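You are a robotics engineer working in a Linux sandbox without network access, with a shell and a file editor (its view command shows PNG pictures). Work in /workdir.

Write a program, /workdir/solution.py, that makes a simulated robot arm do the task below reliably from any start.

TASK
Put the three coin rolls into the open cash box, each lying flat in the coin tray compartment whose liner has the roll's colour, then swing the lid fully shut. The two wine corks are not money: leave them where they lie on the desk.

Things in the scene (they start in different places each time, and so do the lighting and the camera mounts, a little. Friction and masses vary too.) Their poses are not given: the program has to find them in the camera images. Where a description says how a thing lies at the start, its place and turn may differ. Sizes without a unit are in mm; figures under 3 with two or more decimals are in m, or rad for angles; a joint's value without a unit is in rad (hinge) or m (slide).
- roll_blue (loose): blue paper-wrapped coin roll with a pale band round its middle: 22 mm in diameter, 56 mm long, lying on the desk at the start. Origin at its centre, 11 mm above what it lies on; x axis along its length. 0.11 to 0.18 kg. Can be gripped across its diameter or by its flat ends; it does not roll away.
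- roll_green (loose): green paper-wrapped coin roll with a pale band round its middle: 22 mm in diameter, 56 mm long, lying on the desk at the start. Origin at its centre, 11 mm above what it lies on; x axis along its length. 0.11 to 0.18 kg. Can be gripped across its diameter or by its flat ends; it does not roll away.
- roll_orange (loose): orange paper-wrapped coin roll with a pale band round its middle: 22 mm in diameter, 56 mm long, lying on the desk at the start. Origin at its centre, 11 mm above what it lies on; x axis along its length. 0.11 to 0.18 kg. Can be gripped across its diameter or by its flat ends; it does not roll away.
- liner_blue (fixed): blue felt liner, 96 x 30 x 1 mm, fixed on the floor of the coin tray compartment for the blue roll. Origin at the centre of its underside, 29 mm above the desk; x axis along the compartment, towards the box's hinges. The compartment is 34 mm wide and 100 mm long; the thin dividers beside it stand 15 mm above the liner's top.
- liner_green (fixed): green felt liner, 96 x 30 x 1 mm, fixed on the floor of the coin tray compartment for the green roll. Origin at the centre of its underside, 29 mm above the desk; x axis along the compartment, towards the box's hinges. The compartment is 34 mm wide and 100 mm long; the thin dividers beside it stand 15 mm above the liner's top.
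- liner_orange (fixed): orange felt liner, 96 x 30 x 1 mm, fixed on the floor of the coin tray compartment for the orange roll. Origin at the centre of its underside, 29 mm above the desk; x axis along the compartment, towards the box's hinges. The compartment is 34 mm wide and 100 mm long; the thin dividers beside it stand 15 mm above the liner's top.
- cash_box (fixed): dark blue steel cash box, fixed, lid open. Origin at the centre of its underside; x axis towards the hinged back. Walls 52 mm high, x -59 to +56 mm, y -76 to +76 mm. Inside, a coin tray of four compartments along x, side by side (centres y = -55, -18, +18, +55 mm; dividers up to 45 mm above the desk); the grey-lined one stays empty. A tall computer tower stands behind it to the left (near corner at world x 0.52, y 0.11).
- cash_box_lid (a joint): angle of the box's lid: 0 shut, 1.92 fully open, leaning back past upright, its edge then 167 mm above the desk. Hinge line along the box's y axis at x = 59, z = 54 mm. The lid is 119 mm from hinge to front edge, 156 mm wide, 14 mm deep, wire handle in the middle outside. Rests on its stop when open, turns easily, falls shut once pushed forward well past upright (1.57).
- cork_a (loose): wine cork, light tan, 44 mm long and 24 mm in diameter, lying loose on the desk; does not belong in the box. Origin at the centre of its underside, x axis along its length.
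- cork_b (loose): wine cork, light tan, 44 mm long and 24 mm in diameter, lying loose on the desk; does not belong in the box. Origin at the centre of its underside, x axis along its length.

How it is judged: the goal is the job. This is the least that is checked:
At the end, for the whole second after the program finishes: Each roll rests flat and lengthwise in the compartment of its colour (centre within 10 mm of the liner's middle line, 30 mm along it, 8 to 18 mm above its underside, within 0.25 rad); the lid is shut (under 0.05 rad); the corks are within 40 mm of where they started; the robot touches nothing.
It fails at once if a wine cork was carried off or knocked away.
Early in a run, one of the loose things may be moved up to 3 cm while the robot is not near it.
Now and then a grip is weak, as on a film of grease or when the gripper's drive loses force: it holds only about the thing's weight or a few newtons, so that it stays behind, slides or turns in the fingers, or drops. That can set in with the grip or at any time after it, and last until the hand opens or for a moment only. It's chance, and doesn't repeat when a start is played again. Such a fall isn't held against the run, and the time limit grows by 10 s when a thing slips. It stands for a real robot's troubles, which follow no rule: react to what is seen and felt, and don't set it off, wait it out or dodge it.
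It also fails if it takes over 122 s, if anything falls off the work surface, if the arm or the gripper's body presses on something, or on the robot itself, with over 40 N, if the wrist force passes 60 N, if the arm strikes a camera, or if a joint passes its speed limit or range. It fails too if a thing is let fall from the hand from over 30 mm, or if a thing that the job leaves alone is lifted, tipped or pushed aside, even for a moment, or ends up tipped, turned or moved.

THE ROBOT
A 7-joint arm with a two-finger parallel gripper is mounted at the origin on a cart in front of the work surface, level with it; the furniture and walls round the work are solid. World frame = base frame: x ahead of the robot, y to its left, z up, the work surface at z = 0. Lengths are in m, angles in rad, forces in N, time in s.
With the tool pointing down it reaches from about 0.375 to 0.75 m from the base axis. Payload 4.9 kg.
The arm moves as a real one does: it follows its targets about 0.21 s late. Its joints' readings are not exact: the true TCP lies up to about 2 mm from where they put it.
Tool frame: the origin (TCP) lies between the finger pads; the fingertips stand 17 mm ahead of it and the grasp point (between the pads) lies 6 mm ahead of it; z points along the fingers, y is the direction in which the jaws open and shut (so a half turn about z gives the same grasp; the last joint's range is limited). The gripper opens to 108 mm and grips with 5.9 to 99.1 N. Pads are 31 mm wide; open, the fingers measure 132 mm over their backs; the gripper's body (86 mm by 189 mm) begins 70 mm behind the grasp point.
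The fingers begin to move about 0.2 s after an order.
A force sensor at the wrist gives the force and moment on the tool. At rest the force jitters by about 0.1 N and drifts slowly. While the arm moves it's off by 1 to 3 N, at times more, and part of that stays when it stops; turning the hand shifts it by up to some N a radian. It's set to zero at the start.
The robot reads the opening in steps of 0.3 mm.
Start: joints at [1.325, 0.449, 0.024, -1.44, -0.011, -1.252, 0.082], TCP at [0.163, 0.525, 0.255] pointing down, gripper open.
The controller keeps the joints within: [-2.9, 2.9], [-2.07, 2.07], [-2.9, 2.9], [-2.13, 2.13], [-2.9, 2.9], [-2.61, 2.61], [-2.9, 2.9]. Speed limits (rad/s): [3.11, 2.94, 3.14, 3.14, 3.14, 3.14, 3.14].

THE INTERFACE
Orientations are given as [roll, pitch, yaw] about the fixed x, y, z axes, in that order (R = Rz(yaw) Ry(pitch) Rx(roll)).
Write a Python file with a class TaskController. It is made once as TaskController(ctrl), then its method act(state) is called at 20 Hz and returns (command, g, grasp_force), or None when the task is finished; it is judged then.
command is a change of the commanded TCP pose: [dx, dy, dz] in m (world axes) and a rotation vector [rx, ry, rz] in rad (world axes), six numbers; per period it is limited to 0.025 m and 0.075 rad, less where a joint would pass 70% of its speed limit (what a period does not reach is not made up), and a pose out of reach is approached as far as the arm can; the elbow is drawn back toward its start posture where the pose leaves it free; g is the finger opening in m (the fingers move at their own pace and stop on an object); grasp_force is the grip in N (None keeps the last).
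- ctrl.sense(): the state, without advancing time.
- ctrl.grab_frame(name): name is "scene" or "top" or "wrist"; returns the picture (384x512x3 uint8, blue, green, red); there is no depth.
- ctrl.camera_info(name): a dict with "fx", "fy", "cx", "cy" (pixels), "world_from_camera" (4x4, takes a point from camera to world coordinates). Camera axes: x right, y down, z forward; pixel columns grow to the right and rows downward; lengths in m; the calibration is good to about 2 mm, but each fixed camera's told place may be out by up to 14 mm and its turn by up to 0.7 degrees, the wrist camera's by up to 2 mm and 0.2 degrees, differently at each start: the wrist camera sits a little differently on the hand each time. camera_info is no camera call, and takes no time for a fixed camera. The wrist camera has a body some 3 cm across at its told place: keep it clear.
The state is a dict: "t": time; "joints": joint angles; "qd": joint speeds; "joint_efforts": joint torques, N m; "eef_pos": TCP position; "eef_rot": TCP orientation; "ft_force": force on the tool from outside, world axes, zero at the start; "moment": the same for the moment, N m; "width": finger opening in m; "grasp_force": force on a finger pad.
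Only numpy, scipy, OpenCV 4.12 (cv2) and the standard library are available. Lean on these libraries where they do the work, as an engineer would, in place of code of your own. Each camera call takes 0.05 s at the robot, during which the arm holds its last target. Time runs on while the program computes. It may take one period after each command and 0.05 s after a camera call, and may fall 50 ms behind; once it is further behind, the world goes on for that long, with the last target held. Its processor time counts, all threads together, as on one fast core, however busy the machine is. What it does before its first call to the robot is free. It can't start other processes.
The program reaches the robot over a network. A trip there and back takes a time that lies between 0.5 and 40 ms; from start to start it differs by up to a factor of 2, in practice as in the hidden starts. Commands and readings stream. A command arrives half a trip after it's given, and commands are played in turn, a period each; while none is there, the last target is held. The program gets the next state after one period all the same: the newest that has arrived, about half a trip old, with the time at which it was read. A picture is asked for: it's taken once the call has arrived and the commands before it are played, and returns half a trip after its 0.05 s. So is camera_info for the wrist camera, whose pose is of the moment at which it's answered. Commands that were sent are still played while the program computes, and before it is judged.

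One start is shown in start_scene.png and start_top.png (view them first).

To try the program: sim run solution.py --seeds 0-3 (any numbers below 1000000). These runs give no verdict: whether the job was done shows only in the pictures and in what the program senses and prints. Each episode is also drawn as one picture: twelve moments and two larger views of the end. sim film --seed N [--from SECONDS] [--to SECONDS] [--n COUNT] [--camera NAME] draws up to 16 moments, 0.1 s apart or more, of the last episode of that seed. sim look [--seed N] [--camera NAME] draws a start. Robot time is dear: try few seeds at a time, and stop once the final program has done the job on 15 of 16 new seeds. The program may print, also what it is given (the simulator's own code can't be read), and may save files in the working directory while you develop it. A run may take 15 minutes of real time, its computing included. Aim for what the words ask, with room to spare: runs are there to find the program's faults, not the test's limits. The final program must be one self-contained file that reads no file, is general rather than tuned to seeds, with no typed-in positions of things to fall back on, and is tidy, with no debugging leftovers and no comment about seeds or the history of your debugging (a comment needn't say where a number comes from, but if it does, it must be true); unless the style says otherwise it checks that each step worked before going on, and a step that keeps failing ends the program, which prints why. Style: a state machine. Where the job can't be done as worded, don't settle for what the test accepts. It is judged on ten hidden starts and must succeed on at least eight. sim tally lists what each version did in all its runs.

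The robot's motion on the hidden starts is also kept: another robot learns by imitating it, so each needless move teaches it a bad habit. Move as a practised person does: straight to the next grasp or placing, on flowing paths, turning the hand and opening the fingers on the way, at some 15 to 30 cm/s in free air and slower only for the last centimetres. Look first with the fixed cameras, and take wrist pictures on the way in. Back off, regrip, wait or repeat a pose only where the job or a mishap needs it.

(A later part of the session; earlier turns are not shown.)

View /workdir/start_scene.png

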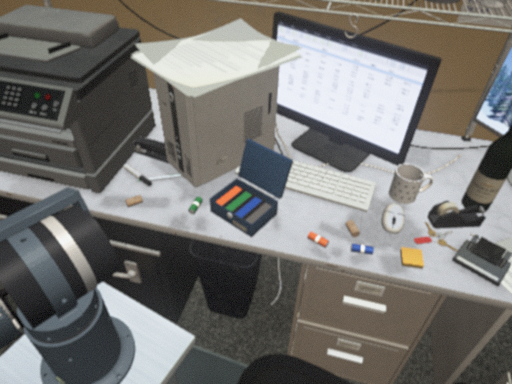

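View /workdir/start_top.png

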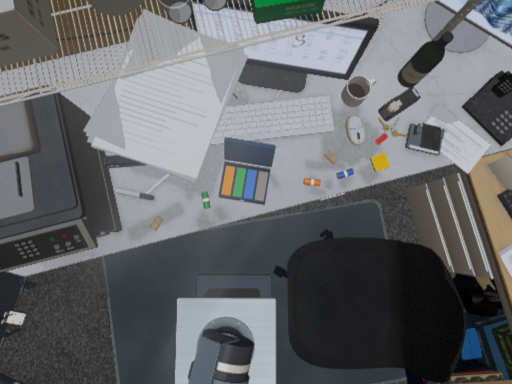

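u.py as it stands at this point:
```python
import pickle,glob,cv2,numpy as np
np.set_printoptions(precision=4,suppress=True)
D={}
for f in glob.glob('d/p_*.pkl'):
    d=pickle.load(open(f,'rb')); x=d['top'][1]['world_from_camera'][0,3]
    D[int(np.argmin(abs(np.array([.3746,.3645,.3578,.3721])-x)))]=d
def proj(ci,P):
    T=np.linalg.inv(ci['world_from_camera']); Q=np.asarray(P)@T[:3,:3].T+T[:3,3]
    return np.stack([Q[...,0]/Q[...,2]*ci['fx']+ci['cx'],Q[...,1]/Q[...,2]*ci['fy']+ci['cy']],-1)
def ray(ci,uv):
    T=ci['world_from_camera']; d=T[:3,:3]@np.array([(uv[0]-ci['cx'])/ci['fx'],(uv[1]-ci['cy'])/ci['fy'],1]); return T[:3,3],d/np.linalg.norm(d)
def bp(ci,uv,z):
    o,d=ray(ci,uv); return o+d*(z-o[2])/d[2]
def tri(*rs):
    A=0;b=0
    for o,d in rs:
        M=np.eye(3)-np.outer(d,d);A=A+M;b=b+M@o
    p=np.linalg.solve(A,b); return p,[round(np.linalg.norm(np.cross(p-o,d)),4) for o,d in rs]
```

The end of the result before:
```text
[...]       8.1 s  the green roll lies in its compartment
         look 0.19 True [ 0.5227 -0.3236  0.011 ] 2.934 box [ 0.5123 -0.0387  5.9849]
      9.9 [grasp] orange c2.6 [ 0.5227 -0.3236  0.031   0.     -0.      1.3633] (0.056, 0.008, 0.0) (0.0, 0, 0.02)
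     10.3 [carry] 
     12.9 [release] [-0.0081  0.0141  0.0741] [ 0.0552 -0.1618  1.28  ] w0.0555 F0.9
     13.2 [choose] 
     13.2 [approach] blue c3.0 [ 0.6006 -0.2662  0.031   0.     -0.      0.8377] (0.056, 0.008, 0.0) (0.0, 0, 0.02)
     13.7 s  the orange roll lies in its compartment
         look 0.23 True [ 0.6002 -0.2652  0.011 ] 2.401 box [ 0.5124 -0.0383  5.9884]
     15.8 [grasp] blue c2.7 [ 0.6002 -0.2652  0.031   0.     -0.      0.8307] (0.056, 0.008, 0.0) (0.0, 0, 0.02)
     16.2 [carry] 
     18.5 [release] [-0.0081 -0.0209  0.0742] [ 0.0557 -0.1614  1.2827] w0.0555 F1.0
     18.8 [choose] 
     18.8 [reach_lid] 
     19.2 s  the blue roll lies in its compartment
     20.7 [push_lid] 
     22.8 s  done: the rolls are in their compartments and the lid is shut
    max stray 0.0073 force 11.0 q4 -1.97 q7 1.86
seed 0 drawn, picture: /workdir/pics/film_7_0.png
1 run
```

```bash
cd /workdir; cat > sh.py <<'E'
from u import *
import sys
L,P,*_=pickle.load(open(f'd/r_{sys.argv[1]}.pkl','rb'))
c=[]
for p in P:
    if p[0]=='top':continue
    im=p[3][:290].copy();cv2.putText(im,f'{p[1]:.1f} {p[5]} {p[6]}',(5,285),0,.6,(0,255,255),1);c.append(im)
c+=[c[0]*0]*(-len(c)%4)
cv2.imwrite('a.png',np.vstack([np.hstack(c[i:i+4]) for i in range(0,len(c),4)]))
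for a,b in zip(sys.argv[2::2],sys.argv[3::2]):
    for l in L:
        s=l[0]
        if float(a)<=s['t']<=float(b): print('%.2f'%s['t'],l[2],s['eef_pos'],l[4][:3],s['ft_force'].round(1),'w%.4f g%.0f cpu%.3f stray%.4f'%(s['width'],s['grasp_force'],l[3],l[5]))
E
python3 sh.py 81925 4.1 5.6 7.1 7.9 20.6 22.8
```

View /workdir/a.png

View /workdir/pics/film_7_0.png

```text
4.14 approach [ 0.5669 -0.2028  0.1047] [ 0.5628 -0.2037  0.0593] [ 0.1 -1.7 -1.3] w0.0719 g0 cpu0.048 stray0.0006
4.25 approach [ 0.5652 -0.2031  0.083 ] [ 0.5622 -0.2037  0.055 ] [ 0.1 -1.  -0.5] w0.0719 g0 cpu0.002 stray0.0004
4.30 approach [ 0.5644 -0.2031  0.0761] [ 0.5616 -0.2035  0.0514] [ 0.  -0.1 -0.6] w0.0719 g0 cpu0.002 stray0.0006
4.35 approach [ 0.564  -0.2034  0.0708] [ 0.5611 -0.2034  0.0486] [-0.2 -0.5 -1.3] w0.0719 g0 cpu0.002 stray0.0004
4.40 approach [ 0.5638 -0.2037  0.0663] [ 0.5607 -0.2032  0.0458] [-0.7  0.3 -0.2] w0.0719 g0 cpu0.002 stray0.0001
4.45 approach [ 0.5634 -0.2038  0.062 ] [ 0.5604 -0.2031  0.0433] [ 0.5  0.4 -0.8] w0.0719 g0 cpu0.003 stray0.0003
4.50 approach [ 0.5629 -0.2037  0.058 ] [ 0.5604 -0.203   0.0409] [-0.   0.  -0.5] w0.0719 g0 cpu0.002 stray0.0004
4.55 approach [ 0.5623 -0.2036  0.0542] [ 0.5604 -0.203   0.0384] [ 0.5  0.8 -0.8] w0.0719 g0 cpu0.003 stray0.0003
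4.60 approach [ 0.5618 -0.2035  0.0508] [ 0.5604 -0.203   0.036 ] [ 0.2  0.4 -0.2] w0.0719 g0 cpu0.002 stray0.0004
4.65 approach [ 0.5614 -0.2034  0.0477] [ 0.5604 -0.203   0.0347] [ 0.1 -0.  -0.4] w0.0719 g0 cpu0.002 stray0.0005
4.70 approach [ 0.5611 -0.2033  0.0449] [ 0.5604 -0.203   0.0335] [-0.4 -0.5  0.2] w0.0719 g0 cpu0.001 stray0.0006
4.75 approach [ 0.561  -0.2033  0.0422] [ 0.5604 -0.203   0.0322] [-0.4 -0.6  0.2] w0.0719 g0 cpu0.002 stray0.0006
4.80 approach [ 0.5608 -0.2033  0.0397] [ 0.5604 -0.203   0.031 ] [-0.4 -0.2 -0.6] w0.0719 g0 cpu0.002 stray0.0005
4.85 grasp [ 0.5606 -0.2032  0.0376] [ 0.5604 -0.203   0.031 ] [-0.  -0.4 -0.4] w0.0719 g0 cpu0.003 stray0.0004
4.90 grasp [ 0.5606 -0.2032  0.0358] [ 0.5604 -0.203   0.031 ] [ 0.1 -0.2 -0.1] w0.0719 g0 cpu0.001 stray0.0003
4.95 grasp [ 0.5606 -0.2032  0.0343] [ 0.5604 -0.203   0.031 ] [ 0.1  0.3 -0.3] w0.0719 g0 cpu0.002 stray0.0003
5.00 grasp [ 0.5605 -0.2032  0.0331] [ 0.5604 -0.203   0.031 ] [ 0.  -0.2 -0.3] w0.0719 g0 cpu0.002 stray0.0002
5.05 grasp [ 0.5605 -0.2032  0.0323] [ 0.5604 -0.203   0.031 ] [-0.2 -0.  -0.3] w0.0719 g0 cpu0.002 stray0.0002
5.10 grasp [ 0.5604 -0.2032  0.0318] [ 0.5604 -0.203   0.031 ] [-0.4  0.1 -0.2] w0.0698 g0 cpu0.002 stray0.0002
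5.15 grasp [ 0.5604 -0.2032  0.0314] [ 0.5604 -0.203   0.031 ] [-0.6 -0.2 -0.3] w0.0647 g0 cpu0.002 stray0.0002
5.20 grasp [ 0.5604 -0.2032  0.0311] [ 0.5604 -0.203   0.031 ] [-0.3 -0.4 -0.1] w0.0588 g0 cpu0.002 stray0.0002
5.25 carry [ 0.5604 -0.2032  0.0308] [ 0.5604 -0.203   0.0322] [-1.8  1.3 10.3] w0.0558 g30 cpu0.047 stray0.0002
5.30 carry [ 0.5604 -0.2032  0.0309] [ 0.5604 -0.203   0.035 ] [-0.7  0.5  3.6] w0.0558 g30 cpu0.003 stray0.0002
5.35 carry [ 0.5604 -0.2032  0.0309] [ 0.5604 -0.203   0.0399] [-0.5  0.5  3.7] w0.0558 g30 cpu0.002 stray0.0002
5.40 carry [ 0.5603 -0.2032  0.031 ] [ 0.5604 -0.203   0.0467] [-0.5  0.2 -2. ] w0.0558 g30 cpu0.002 stray0.0002
5.45 carry [ 0.5603 -0.2031  0.0315] [ 0.5604 -0.203   0.0556] [-0.2 -0.2 -2. ] w0.0558 g30 cpu0.002 stray0.0001
5.50 carry [ 0.5599 -0.2029  0.0331] [ 0.5604 -0.203   0.0664] [-0.4 -0.4 -2.3] w0.0558 g30 cpu0.002 stray0.0005
5.55 carry [ 0.5592 -0.2027  0.0362] [ 0.5604 -0.203   0.0792] [-0.4  0.5 -1.9] w0.0558 g30 cpu0.003 stray0.0012
5.60 carry [ 0.559  -0.2026  0.0413] [ 0.5603 -0.203   0.0931] [-0.6  0.4 -2.4] w0.0558 g30 cpu0.003 stray0.0015
7.11 carry [ 0.488  -0.0893  0.0873] [ 0.4888 -0.0885  0.0721] [-0.4  0.7 -1.3] w0.0558 g30 cpu0.003 stray0.0005
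7.16 carry [ 0.4881 -0.0891  0.084 ] [ 0.4888 -0.0885  0.0699] [ 0.2  1.  -0.4] w0.0558 g30 cpu0.002 stray0.0004
7.21 carry [ 0.4883 -0.089   0.081 ] [ 0.4888 -0.0885  0.0687] [-0.2  0.4 -1.4] w0.0558 g30 cpu0.002 stray0.0004
7.26 carry [ 0.4885 -0.0889  0.0783] [ 0.4888 -0.0885  0.0687] [-0.1  0.5 -2. ] w0.0558 g30 cpu0.002 stray0.0003
7.31 carry [ 0.4886 -0.0888  0.0758] [ 0.4888 -0.0885  0.0687] [ 0.2  0.1 -1.5] w0.0558 g30 cpu0.002 stray0.0003
7.36 carry [ 0.4885 -0.0887  0.0735] [ 0.4888 -0.0885  0.0687] [ 0.1 -0.  -1.4] w0.0558 g30 cpu0.002 stray0.0003
7.41 release [ 0.4884 -0.0886  0.0717] [ 0.4888 -0.0885  0.0687] [-0.3  0.4 -1.6] w0.0558 g30 cpu0.004 stray0.0004
7.46 release [ 0.4883 -0.0886  0.0705] [ 0.4888 -0.0885  0.0687] [-0.1  0.3 -1.8] w0.0558 g30 cpu0.002 stray0.0005
7.51 release [ 0.4884 -0.0886  0.0699] [ 0.4888 -0.0885  0.0687] [-0.   0.2 -1.8] w0.0558 g30 cpu0.001 stray0.0004
7.56 release [ 0.4885 -0.0886  0.0695] [ 0.4888 -0.0885  0.0687] [ 0.3  0.2 -1.6] w0.0558 g30 cpu0.002 stray0.0003
7.61 release [ 0.4886 -0.0886  0.0694] [ 0.4888 -0.0885  0.0687] [ 0.2  0.2 -1.6] w0.0558 g30 cpu0.002 stray0.0003
7.66 release [ 0.4887 -0.0886  0.0693] [ 0.4888 -0.0885  0.0687] [ 0.1  0.2 -0.1] w0.0579 g0 cpu0.002 stray0.0006
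7.71 approach [ 0.4888 -0.0886  0.0693] [ 0.4888 -0.0885  0.07  ] [ 0.1  0.3 -0.1] w0.0606 g0 cpu0.022 stray0.0006
7.76 approach [ 0.4889 -0.0886  0.0693] [ 0.4888 -0.0885  0.0727] [0.2 0.4 0. ] w0.0615 g0 cpu0.002 stray0.0006
7.81 approach [ 0.4888 -0.0886  0.0692] [ 0.4888 -0.0885  0.0776] [ 0.2  0.3 -0.2] w0.0618 g0 cpu0.002 stray0.0005
7.86 approach [ 0.4888 -0.0886  0.0692] [ 0.4886 -0.0886  0.0846] [0.6 0.2 0.1] w0.0621 g0 cpu0.003 stray0.0001
20.64 reach_lid [ 0.6275 -0.1268  0.1966] [ 0.6313 -0.1288  0.1663] [ 0.7 -0.8 -0.5] w0.0006 g0 cpu0.002 stray0.0043
20.69 reach_lid [ 0.6289 -0.1275  0.1899] [ 0.6313 -0.1288  0.165 ] [ 1.2  0.1 -1. ] w0.0006 g0 cpu0.002 stray0.0029
20.74 push_lid [ 0.6296 -0.1278  0.1836] [ 0.63   -0.1284  0.165 ] [-1.1 -0.2 -1.6] w0.0006 g0 cpu0.004 stray0.0020
20.79 push_lid [ 0.63   -0.1279  0.1779] [ 0.6276 -0.1277  0.1649] [-0.4 -0.4 -0.6] w0.0006 g0 cpu0.003 stray0.0016
20.84 push_lid [ 0.6302 -0.1281  0.1736] [ 0.6229 -0.1263  0.1647] [-0.  -0.  -0.5] w0.0006 g0 cpu0.002 stray0.0014
20.89 push_lid [ 0.6302 -0.1281  0.1704] [ 0.6169 -0.1244  0.1645] [ 0.4 -0.6 -0.8] w0.0006 g0 cpu0.002 stray0.0014
20.94 push_lid [ 0.6297 -0.1279  0.1683] [ 0.6108 -0.1226  0.1643] [-0.1 -0.5 -0.1] w0.0006 g0 cpu0.002 stray0.0019
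20.99 push_lid [ 0.6279 -0.1277  0.1665] [ 0.6046 -0.1207  0.1641] [ 0.6 -0.7  0. ] w0.0006 g0 cpu0.001 stray0.0016
21.04 push_lid [ 0.6248 -0.1272  0.1652] [ 0.5985 -0.1189  0.1639] [-0.  -0.4 -0.4] w0.0006 g0 cpu0.002 stray0.0006
21.09 push_lid [ 0.6205 -0.1261  0.1645] [ 0.5923 -0.117   0.1636] [ 1.2 -0.2 -0.5] w0.0006 g0 cpu0.002 stray0.0007
21.14 push_lid [ 0.6157 -0.1248  0.1643] [ 0.5862 -0.1151  0.1634] [2.2 0.5 2.5] w0.0006 g1 cpu0.003 stray0.0008
21.19 push_lid [ 0.6111 -0.1234  0.1647] [ 0.5801 -0.1133  0.1632] [ 3.1 -0.9  3.4] w0.0006 g1 cpu0.003 stray0.0009
21.24 push_lid [ 0.6057 -0.1217  0.1649] [ 0.5739 -0.1114  0.163 ] [ 3.2 -0.8  2.8] w0.0006 g1 cpu0.002 stray0.0011
21.29 push_lid [ 0.5998 -0.1199  0.1649] [ 0.5678 -0.1095  0.1628] [1.4 0.6 1.6] w0.0006 g1 cpu0.002 stray0.0012
21.34 push_lid [ 0.5938 -0.1181  0.1647] [ 0.5616 -0.1077  0.1626] [ 1.6 -0.6  2. ] w0.0006 g1 cpu0.003 stray0.0012
21.39 push_lid [ 0.5876 -0.1161  0.1645] [ 0.5555 -0.1058  0.1624] [0.7 0.3 0.9] w0.0006 g1 cpu0.002 stray0.0012
21.44 push_lid [ 0.5815 -0.1142  0.1642] [ 0.5494 -0.104   0.1621] [ 0.2 -0.2  1.6] w0.0006 g1 cpu0.002 stray0.0011
21.49 push_lid [ 0.5753 -0.1124  0.164 ] [ 0.5432 -0.1021  0.1619] [ 0.  -0.2  0.4] w0.0006 g0 cpu0.003 stray0.0011
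21.54 push_lid [ 0.5693 -0.1105  0.1638] [ 0.5371 -0.1002  0.1617] [0.1 0.1 1.9] w0.0006 g1 cpu0.002 stray0.0011
21.59 push_lid [ 0.5632 -0.1087  0.1636] [ 0.531  -0.0984  0.1615] [0.6 0.2 1. ] w0.0006 g1 cpu0.002 stray0.0011
21.64 push_lid [ 0.557  -0.1068  0.1633] [ 0.5249 -0.0966  0.1613] [ 1.1  0.7 -0.7] w0.0006 g0 cpu0.002 stray0.0011
21.69 push_lid [ 0.5507 -0.1049  0.163 ] [ 0.5203 -0.0951  0.1611] [ 0.   0.1 -0.1] w0.0006 g0 cpu0.002 stray0.0010
21.74 push_lid [ 0.5445 -0.103   0.1628] [ 0.5179 -0.0944  0.161 ] [ 0.9  0.4 -0.4] w0.0006 g0 cpu0.002 stray0.0009
21.79 push_lid [ 0.5384 -0.1011  0.1625] [ 0.5165 -0.094   0.161 ] [0.3 0.9 0.2] w0.0006 g0 cpu0.003 stray0.0009
21.84 push_lid [ 0.5326 -0.0994  0.1624] [ 0.5165 -0.094   0.161 ] [1.  0.5 0.5] w0.0006 g0 cpu0.002 stray0.0010
21.89 push_lid [ 0.5275 -0.0979  0.1624] [ 0.5165 -0.094   0.161 ] [-0.4 -0.6 -0. ] w0.0006 g0 cpu0.002 stray0.0011
21.94 push_lid [ 0.5236 -0.0966  0.1624] [ 0.5165 -0.094   0.161 ] [-0.3  1.   0.7] w0.0006 g0 cpu0.002 stray0.0013
21.99 push_lid [ 0.521  -0.0957  0.1624] [ 0.5165 -0.094   0.161 ] [-0.8  0.2  0.5] w0.0006 g0 cpu0.003 stray0.0013
22.04 push_lid [ 0.5195 -0.0951  0.1622] [ 0.5165 -0.094   0.161 ] [-0.5  0.3  0.4] w0.0006 g0 cpu0.002 stray0.0011
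22.09 push_lid [ 0.5185 -0.0948  0.1619] [ 0.5165 -0.094   0.161 ] [-0.2 -0.   0.2] w0.0006 g0 cpu0.013 stray0.0009
22.20 push_lid [ 0.5173 -0.0944  0.1612] [ 0.5165 -0.094   0.161 ] [-0.1  0.2 -0.4] w0.0006 g0 cpu0.013 stray0.0003
22.32 push_lid [ 0.5167 -0.0943  0.1608] [ 0.5165 -0.094   0.161 ] [-0.   0.4 -0. ] w0.0006 g0 cpu0.014 stray0.0005
22.43 push_lid [ 0.5166 -0.0942  0.1609] [ 0.5165 -0.094   0.161 ] [ 0.1  0.3 -0. ] w0.0006 g0 cpu0.016 stray0.0003
22.53 push_lid [ 0.5165 -0.0942  0.1611] [ 0.5165 -0.094   0.161 ] [ 0.   0.3 -0. ] w0.0006 g0 cpu0.015 stray0.0002
22.65 push_lid [ 0.5165 -0.0941  0.1612] [ 0.5165 -0.094   0.161 ] [-0.1  0.1 -0.1] w0.0006 g0 cpu0.014 stray0.0002
22.77 push_lid [ 0.5165 -0.0941  0.1612] [ 0.5165 -0.094   0.161 ] [-0.   0.2 -0. ] w0.0006 g0 cpu0.013 stray0.0002
```

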